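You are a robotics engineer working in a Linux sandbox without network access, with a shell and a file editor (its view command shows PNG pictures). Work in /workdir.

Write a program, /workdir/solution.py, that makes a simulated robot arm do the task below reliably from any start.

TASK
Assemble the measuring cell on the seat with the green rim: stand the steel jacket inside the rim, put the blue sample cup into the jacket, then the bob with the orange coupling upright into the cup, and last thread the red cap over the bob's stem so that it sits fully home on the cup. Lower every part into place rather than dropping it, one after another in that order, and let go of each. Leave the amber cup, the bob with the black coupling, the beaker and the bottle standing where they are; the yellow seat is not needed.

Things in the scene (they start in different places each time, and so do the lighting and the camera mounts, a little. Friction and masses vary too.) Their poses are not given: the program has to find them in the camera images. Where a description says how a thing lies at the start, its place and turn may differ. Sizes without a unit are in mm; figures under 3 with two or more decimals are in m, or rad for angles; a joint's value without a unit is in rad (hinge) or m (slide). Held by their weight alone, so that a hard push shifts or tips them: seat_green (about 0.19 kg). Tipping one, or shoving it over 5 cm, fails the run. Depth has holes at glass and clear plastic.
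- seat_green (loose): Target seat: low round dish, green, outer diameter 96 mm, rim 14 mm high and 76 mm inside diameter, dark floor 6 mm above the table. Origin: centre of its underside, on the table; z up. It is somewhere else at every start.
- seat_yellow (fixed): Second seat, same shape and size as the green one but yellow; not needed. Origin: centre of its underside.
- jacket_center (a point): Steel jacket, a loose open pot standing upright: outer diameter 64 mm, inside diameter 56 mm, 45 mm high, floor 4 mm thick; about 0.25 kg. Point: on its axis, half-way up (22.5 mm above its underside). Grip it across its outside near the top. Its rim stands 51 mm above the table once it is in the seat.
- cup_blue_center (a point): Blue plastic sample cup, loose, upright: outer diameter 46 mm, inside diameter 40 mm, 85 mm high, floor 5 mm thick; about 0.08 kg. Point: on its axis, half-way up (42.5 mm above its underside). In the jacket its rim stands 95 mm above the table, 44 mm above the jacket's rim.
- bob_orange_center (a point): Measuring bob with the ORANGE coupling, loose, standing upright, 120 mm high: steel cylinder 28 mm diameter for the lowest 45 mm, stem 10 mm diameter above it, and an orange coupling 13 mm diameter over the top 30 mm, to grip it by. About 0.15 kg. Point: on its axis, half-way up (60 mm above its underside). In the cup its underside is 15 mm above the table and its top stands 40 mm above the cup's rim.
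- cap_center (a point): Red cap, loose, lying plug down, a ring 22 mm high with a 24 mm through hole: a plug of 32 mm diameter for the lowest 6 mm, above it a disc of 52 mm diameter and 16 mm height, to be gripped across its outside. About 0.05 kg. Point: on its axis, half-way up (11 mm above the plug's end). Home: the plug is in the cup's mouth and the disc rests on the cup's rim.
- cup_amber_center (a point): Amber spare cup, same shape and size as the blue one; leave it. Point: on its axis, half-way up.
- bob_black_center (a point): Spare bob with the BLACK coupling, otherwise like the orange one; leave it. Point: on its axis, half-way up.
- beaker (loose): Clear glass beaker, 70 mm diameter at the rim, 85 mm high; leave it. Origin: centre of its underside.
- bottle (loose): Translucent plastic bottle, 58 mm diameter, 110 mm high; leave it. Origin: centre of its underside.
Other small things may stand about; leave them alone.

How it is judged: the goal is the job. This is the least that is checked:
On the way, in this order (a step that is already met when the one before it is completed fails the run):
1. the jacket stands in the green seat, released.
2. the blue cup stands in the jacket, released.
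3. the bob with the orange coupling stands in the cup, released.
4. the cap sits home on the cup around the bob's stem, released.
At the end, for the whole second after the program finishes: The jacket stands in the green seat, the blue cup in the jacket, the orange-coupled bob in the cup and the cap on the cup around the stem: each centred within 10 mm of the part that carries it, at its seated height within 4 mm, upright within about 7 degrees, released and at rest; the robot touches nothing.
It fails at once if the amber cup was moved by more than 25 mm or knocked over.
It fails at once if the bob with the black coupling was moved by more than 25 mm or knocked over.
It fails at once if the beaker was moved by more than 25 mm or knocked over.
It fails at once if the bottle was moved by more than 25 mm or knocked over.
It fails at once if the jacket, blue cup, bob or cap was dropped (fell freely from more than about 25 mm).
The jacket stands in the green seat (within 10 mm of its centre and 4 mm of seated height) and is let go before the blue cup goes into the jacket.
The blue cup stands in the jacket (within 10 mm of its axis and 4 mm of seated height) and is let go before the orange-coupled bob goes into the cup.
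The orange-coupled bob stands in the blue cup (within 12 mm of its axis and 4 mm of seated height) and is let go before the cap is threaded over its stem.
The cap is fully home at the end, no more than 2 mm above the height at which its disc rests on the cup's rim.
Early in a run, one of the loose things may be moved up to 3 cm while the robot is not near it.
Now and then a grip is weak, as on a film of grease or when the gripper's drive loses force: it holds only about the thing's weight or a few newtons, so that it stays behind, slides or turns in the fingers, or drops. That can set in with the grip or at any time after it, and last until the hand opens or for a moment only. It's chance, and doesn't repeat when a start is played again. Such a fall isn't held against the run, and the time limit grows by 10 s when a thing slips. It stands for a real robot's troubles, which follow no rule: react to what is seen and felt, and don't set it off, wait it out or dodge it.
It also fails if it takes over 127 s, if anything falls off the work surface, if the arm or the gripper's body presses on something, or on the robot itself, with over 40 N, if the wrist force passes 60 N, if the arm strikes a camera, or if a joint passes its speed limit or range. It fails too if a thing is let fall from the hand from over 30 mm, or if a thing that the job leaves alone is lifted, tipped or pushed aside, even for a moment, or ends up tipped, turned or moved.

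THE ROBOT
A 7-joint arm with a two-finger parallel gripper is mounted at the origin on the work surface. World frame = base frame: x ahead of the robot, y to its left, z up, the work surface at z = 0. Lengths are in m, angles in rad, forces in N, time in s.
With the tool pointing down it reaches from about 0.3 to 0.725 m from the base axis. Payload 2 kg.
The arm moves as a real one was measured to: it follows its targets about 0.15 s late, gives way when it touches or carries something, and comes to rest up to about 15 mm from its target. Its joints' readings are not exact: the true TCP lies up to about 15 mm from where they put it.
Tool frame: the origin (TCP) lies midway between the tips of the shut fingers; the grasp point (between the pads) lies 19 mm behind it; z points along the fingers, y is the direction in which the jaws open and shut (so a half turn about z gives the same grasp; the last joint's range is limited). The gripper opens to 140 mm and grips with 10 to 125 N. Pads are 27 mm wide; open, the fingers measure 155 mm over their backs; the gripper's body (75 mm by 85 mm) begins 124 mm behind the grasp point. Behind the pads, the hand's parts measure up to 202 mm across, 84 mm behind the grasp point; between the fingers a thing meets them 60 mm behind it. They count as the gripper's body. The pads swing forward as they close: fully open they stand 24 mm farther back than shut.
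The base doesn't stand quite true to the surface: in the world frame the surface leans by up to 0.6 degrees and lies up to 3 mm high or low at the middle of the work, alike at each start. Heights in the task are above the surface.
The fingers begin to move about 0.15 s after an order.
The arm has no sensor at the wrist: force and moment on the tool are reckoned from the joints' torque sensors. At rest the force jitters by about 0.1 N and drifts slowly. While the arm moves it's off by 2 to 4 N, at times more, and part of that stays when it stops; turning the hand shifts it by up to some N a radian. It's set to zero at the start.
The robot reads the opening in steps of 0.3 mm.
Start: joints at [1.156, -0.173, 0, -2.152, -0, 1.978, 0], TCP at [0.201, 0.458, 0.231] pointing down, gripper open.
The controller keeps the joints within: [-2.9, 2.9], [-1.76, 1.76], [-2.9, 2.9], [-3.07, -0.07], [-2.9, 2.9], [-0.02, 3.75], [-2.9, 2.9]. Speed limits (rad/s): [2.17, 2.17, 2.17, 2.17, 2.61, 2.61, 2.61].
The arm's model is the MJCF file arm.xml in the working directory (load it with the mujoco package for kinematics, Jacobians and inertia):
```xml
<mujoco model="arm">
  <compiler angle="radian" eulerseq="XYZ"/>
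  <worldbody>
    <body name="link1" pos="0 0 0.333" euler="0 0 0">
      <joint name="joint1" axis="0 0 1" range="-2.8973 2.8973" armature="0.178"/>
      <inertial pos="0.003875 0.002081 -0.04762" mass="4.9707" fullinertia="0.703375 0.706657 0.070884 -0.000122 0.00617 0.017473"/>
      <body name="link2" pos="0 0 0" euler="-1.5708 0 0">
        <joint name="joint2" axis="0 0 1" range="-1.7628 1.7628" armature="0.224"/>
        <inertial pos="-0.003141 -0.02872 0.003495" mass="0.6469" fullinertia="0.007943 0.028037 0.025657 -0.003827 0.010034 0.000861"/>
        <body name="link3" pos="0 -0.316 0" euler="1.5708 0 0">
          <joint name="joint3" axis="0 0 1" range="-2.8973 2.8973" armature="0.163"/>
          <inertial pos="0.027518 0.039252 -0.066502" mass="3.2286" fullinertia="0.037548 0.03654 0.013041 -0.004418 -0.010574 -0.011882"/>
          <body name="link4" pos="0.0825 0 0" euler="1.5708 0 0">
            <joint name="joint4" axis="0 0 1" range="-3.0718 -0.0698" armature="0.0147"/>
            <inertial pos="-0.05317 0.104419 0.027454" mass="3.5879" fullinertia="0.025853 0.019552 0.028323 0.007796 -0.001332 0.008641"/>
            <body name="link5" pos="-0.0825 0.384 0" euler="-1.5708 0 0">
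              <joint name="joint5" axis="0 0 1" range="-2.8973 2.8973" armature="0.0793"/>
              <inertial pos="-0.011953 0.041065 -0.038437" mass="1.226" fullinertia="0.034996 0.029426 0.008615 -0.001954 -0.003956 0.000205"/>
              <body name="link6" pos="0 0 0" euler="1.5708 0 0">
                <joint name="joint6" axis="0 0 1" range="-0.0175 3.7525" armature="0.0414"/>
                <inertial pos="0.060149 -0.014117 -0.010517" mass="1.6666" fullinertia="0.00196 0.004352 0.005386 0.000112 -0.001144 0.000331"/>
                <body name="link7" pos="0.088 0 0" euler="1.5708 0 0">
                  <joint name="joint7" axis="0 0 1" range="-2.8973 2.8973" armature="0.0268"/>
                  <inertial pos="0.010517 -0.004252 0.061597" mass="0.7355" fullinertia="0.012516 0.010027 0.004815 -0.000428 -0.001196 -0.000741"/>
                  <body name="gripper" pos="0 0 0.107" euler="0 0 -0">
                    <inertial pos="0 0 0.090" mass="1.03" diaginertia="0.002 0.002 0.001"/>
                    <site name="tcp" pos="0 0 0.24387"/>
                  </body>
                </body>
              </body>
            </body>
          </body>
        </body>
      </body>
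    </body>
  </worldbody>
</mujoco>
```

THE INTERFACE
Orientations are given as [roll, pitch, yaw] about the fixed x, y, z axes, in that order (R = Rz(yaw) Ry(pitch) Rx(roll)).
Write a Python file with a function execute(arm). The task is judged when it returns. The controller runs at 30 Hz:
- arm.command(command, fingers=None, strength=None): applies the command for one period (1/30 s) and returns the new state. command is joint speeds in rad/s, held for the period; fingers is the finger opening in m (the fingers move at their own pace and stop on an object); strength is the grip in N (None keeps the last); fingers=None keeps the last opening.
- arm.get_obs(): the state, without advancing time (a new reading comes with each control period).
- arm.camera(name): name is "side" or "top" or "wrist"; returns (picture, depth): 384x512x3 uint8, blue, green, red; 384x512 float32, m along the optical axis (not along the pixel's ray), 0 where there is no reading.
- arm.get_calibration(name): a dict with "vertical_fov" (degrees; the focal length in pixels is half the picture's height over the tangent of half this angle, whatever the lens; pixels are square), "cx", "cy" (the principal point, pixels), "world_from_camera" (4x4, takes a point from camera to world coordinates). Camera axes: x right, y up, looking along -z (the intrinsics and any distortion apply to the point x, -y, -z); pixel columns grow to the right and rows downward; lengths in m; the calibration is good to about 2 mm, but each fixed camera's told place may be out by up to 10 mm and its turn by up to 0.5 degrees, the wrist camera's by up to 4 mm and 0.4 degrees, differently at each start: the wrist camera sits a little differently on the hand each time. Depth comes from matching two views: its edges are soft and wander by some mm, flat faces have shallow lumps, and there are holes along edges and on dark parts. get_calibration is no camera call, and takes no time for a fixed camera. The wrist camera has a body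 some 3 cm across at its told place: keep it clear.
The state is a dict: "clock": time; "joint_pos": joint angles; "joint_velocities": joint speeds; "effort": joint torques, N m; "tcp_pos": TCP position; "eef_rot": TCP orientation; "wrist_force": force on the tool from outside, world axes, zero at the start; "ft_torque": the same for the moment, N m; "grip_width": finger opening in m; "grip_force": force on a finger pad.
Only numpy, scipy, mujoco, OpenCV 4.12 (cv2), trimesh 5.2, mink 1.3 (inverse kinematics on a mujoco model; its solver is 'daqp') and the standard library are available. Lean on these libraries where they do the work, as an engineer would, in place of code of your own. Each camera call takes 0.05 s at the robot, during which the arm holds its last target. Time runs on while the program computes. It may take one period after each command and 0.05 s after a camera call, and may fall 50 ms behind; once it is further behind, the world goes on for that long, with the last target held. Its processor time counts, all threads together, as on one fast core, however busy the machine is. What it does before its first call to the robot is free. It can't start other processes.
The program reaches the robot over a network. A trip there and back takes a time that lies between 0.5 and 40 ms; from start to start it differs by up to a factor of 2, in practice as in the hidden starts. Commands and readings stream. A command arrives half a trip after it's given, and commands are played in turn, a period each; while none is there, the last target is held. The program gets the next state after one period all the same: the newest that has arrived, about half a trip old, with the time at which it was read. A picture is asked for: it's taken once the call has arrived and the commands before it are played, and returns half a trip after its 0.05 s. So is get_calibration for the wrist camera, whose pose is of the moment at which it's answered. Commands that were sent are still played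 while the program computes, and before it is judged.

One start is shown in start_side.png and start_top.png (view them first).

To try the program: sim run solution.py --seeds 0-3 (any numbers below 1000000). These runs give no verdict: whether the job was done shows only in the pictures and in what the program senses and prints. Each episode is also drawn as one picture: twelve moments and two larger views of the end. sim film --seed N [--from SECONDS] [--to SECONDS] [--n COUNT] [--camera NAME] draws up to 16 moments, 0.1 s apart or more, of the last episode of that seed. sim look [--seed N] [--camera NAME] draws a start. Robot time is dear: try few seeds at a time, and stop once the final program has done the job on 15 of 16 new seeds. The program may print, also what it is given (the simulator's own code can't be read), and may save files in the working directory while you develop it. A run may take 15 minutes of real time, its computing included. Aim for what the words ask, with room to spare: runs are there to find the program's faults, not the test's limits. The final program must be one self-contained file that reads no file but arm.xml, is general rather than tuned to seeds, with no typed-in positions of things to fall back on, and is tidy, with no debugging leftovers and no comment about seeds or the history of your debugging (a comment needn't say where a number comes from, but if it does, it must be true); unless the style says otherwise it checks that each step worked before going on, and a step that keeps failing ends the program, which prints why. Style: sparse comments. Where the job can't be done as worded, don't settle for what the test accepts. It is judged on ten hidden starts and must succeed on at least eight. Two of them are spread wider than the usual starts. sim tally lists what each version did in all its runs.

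View /workdir/start_side.png

View /workdir/start_top.png

```bash
cd /workdir; ls -la; sim --help; sim run --help; sim look --help; sim film --help; nproc; python -V
```

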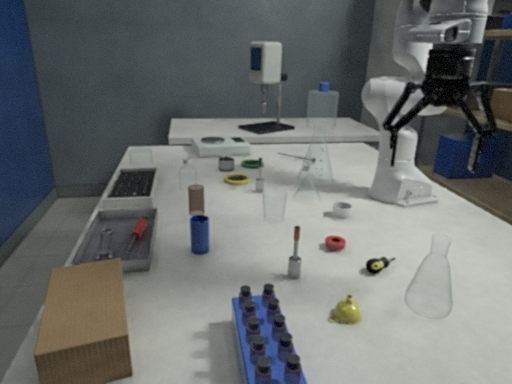

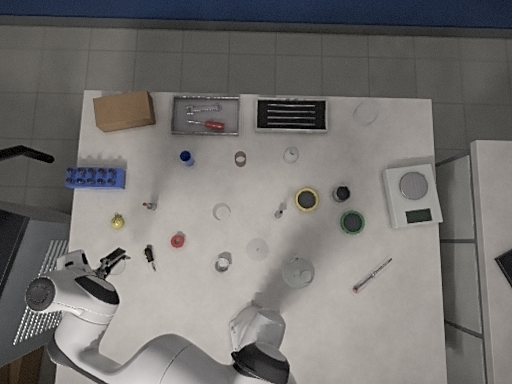

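```text
total 532
drwxr-xr-x  3 agent agent   4096 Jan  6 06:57 .
drwxr-xr-x 23 root  root    4096 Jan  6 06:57 ..
-rw-r--r--  1 agent agent   2536 Jan  1  1970 arm.xml
drwxr-xr-x  2 agent agent   4096 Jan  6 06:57 pics
-rw-r--r--  1 agent agent 261008 Jan  1  1970 start_side.png
-rw-r--r--  1 agent agent 263350 Jan  1  1970 start_top.png
usage: sim [-h] {run,look,film,tally} ...

positional arguments:
  {run,look,film,tally}

options:
  -h, --help            show this help message and exit
usage: sim run [-h] [--seeds SEEDS] [--film] program

positional arguments:
  program

options:
  -h, --help     show this help message and exit
  --seeds SEEDS
  --film
usage: sim look [-h] [--seed SEED] [--camera CAMERA]

options:
  -h, --help       show this help message and exit
  --seed SEED
  --camera CAMERA
usage: sim film [-h] [--seed SEED] [--from START] [--to STOP] [--n N]
                [--camera CAMERA]

options:
  -h, --help       show this help message and exit
  --seed SEED
  --from START
  --to STOP
  --n N
  --camera CAMERA
4
Python 3.13.15
```

```bash
cd /workdir; for s in 0 1 2 3 4 5; do sim look --seed $s; done; sim look --seed 0 --camera wrist; ls pics; sim tally
```

```text
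picture: /workdir/pics/look_1.png
picture: /workdir/pics/look_2.png
picture: /workdir/pics/look_3.png
picture: /workdir/pics/look_4.png
picture: /workdir/pics/look_5.png
picture: /workdir/pics/look_6.png
picture: /workdir/pics/look_7.png
look_1.png
look_2.png
look_3.png
look_4.png
look_5.png
look_6.png
look_7.png
no runs yet
```

```bash
cd /workdir; python -c "
import cv2,numpy as np
im=[cv2.imread(f'pics/look_{i}.png') for i in range(1,8)]
print([i.shape for i in im])
cv2.imwrite('m.png',np.vstack([np.hstack(im[0:3]),np.hstack(im[3:6])]))
"
```

View /workdir/m.png

View /workdir/pics/look_7.png

```text
[(384, 512, 3), (384, 512, 3), (384, 512, 3), (384, 512, 3), (384, 512, 3), (384, 512, 3), (384, 512, 3)]
```

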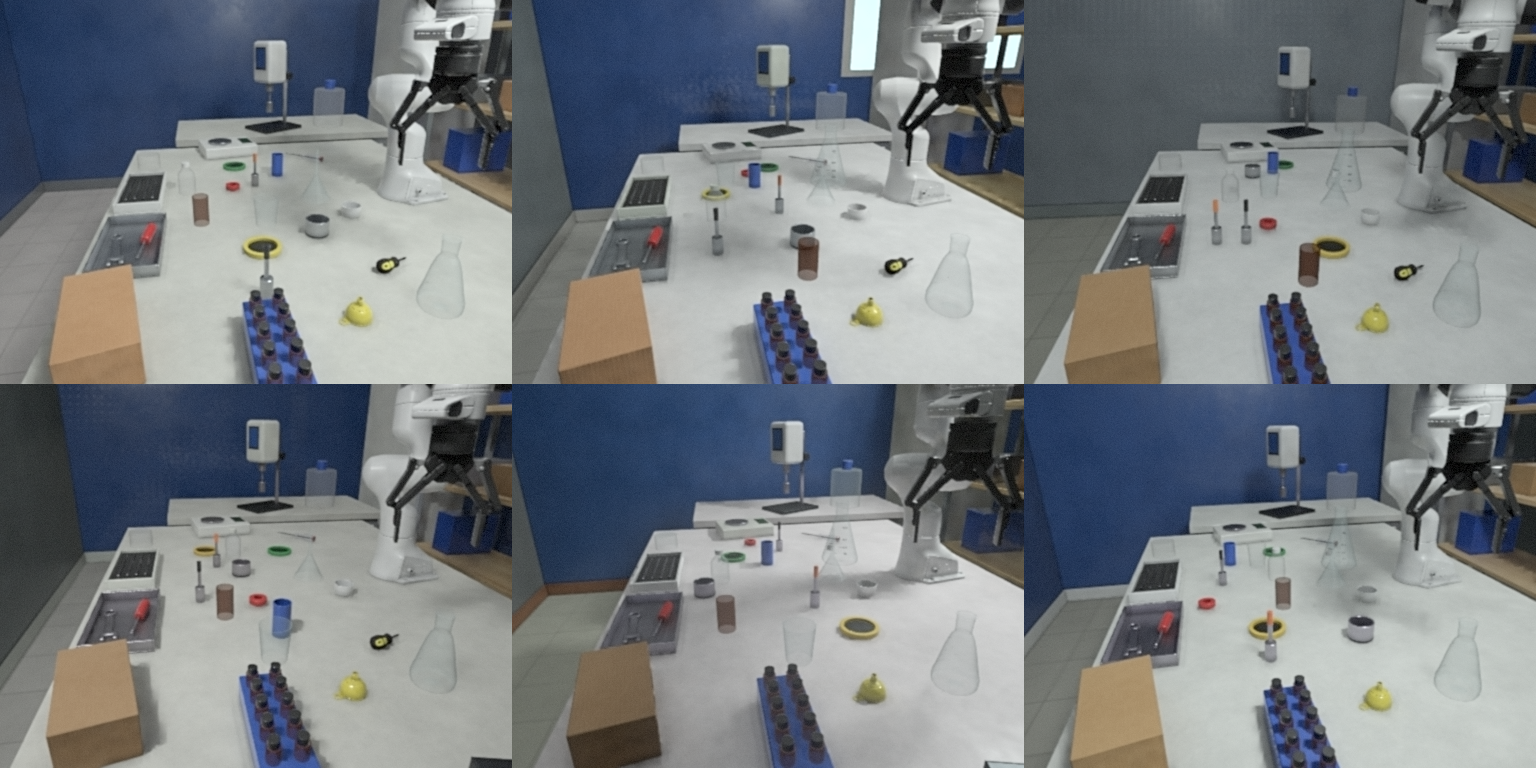

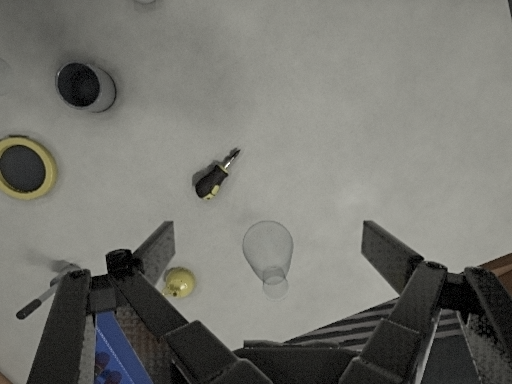

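```bash
cd /workdir; for s in 0 1 2 3 4 5; do sim look --seed $s --camera top; done >/dev/null; python -c "
import cv2,numpy as np
im=[cv2.resize(cv2.imread(f'pics/look_{i}.png')[80:340,60:450],None,fx=1.6,fy=1.6,interpolation=cv2.INTER_CUBIC) for i in range(8,14)]
cv2.imwrite('m.png',np.vstack([np.hstack(im[0:3]),np.hstack(im[3:6])]))
"
mkdir -p data
cat > probe0.py <<'E'
import numpy as np, pickle, time
def execute(arm):
    np.set_printoptions(precision=4,suppress=True)
    print(arm.get_obs())
    d={}
    for n in ('side','top','wrist'):
        c=arm.get_calibration(n); print(n,c)
        d[n]=(arm.camera(n),c)
    d['obs']=arm.get_obs()
    pickle.dump(d,open('data/p0.pkl','wb'))
    for w in (0.1,0.064,0.03,0.0):
        for i in range(25):
            o=arm.command(np.zeros(7),fingers=w,strength=30)
            if i%3==0: print(round(o['clock'],3),round(o['grip_width'],4),o['grip_force'])
        d[w]=arm.camera('wrist')
    pickle.dump(d,open('data/p0.pkl','wb'))
E
sim run probe0.py --seeds 0
```

View /workdir/m.png

```text
seed 0: ran (4.99 s)
  peaks (forces smoothed over 0.04 s; joint_speed as a share of its limit): {'wrist_N': 0.34, 'joint_speed': 0.0}
  printed:
    {'clock': 0.0, 'joint_pos': array([ 1.156 , -0.1743,  0.    , -2.1544, -0.    ,  1.9784,  0.    ]), 'joint_velocities': array([-0.0028, -0.0008, -0.0024, -0.0001,  0.0013,  0.004 ,  0.0004]), 'effort': array([ -0.0686, -25.4592,  -0.1447,  24.3603,   0.6487,   2.6904,
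             0.1204]), 'tcp_pos': array([0.2011, 0.4566, 0.2304]), 'eef_rot': array([3.1416, 0.0017, 1.156 ]), 'wrist_force': array([0., 0., 0.]), 'ft_torque': array([-0.0022, -0.0014, -0.0033]), 'grip_force': 0.0, 'grip_width': 0.13987200000000002}
    side {'vertical_fov': 53.61071678872459, 'cx': 253.190572714265, 'cy': 187.3071481842711, 'world_from_camera': array([[-0.9882, -0.053 ,  0.1435,  0.6662],
           [ 0.153 , -0.345 ,  0.926 ,  1.1004],
           [ 0.0004,  0.9371,  0.3491,  0.4621],
           [ 0.    ,  0.    ,  0.    ,  1.    ]])}
    top {'vertical_fov': 59.88499353158637, 'cx': 249.24561008818134, 'cy': 192.78628094332734, 'world_from_camera': array([[ 0.0082,  0.9926, -0.1208,  0.3396],
           [-0.9999,  0.0092,  0.0074,  0.0432],
           [ 0.0084,  0.1208,  0.9926,  1.3572],
           [ 0.    ,  0.    ,  0.    ,  1.    ]])}
    wrist {'vertical_fov': 68.74834008832187, 'cx': 252.292362454642, 'cy': 196.14805996274404, 'world_from_camera': array([[-0.9149, -0.3934, -0.0905,  0.1827],
           [ 0.4037, -0.8923, -0.2019,  0.3844],
           [-0.0013, -0.2212,  0.9752,  0.454 ],
           [ 0.    ,  0.    ,  0.    ,  1.    ]])}
    0.183 0.1399 0.0
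    0.283 0.1399 0.0
    0.383 0.1218 0.0
    0.483 0.1007 0.0
    0.583 0.1001 0.0
    0.683 0.1001 0.0
    0.783 0.1001 0.0
    0.883 0.1001 0.0
    0.983 0.1001 0.0
    1.067 0.1001 0.0
    1.167 0.1001 0.0
    1.267 0.0818 0.0
    1.367 0.0643 0.0
    1.467 0.064 0.0
    1.567 0.064 0.0
    1.667 0.064 0.0
    1.767 0.064 0.0
    1.867 0.064 0.0
    1.95 0.064 0.0
    2.05 0.064 0.0
    2.15 0.0457 0.0
    2.25 0.0302 0.0
    2.35 0.0299 0.0
    2.45 0.0299 0.0
    2.55 0.0299 0.0
    2.65 0.0299 0.0
    2.75 0.0299 0.0
    2.842 0.0299 0.0
    2.942 0.0299 0.0
    3.042 0.0118 0.0
    3.142 0.0 0.0
    3.242 0.0 0.0
    3.342 0.0 0.0
    3.442 0.0 0.0
    3.542 0.0 0.0
    3.642 0.0 0.0
seed 0 drawn, picture: /workdir/pics/film_1_0.png
1 run
```

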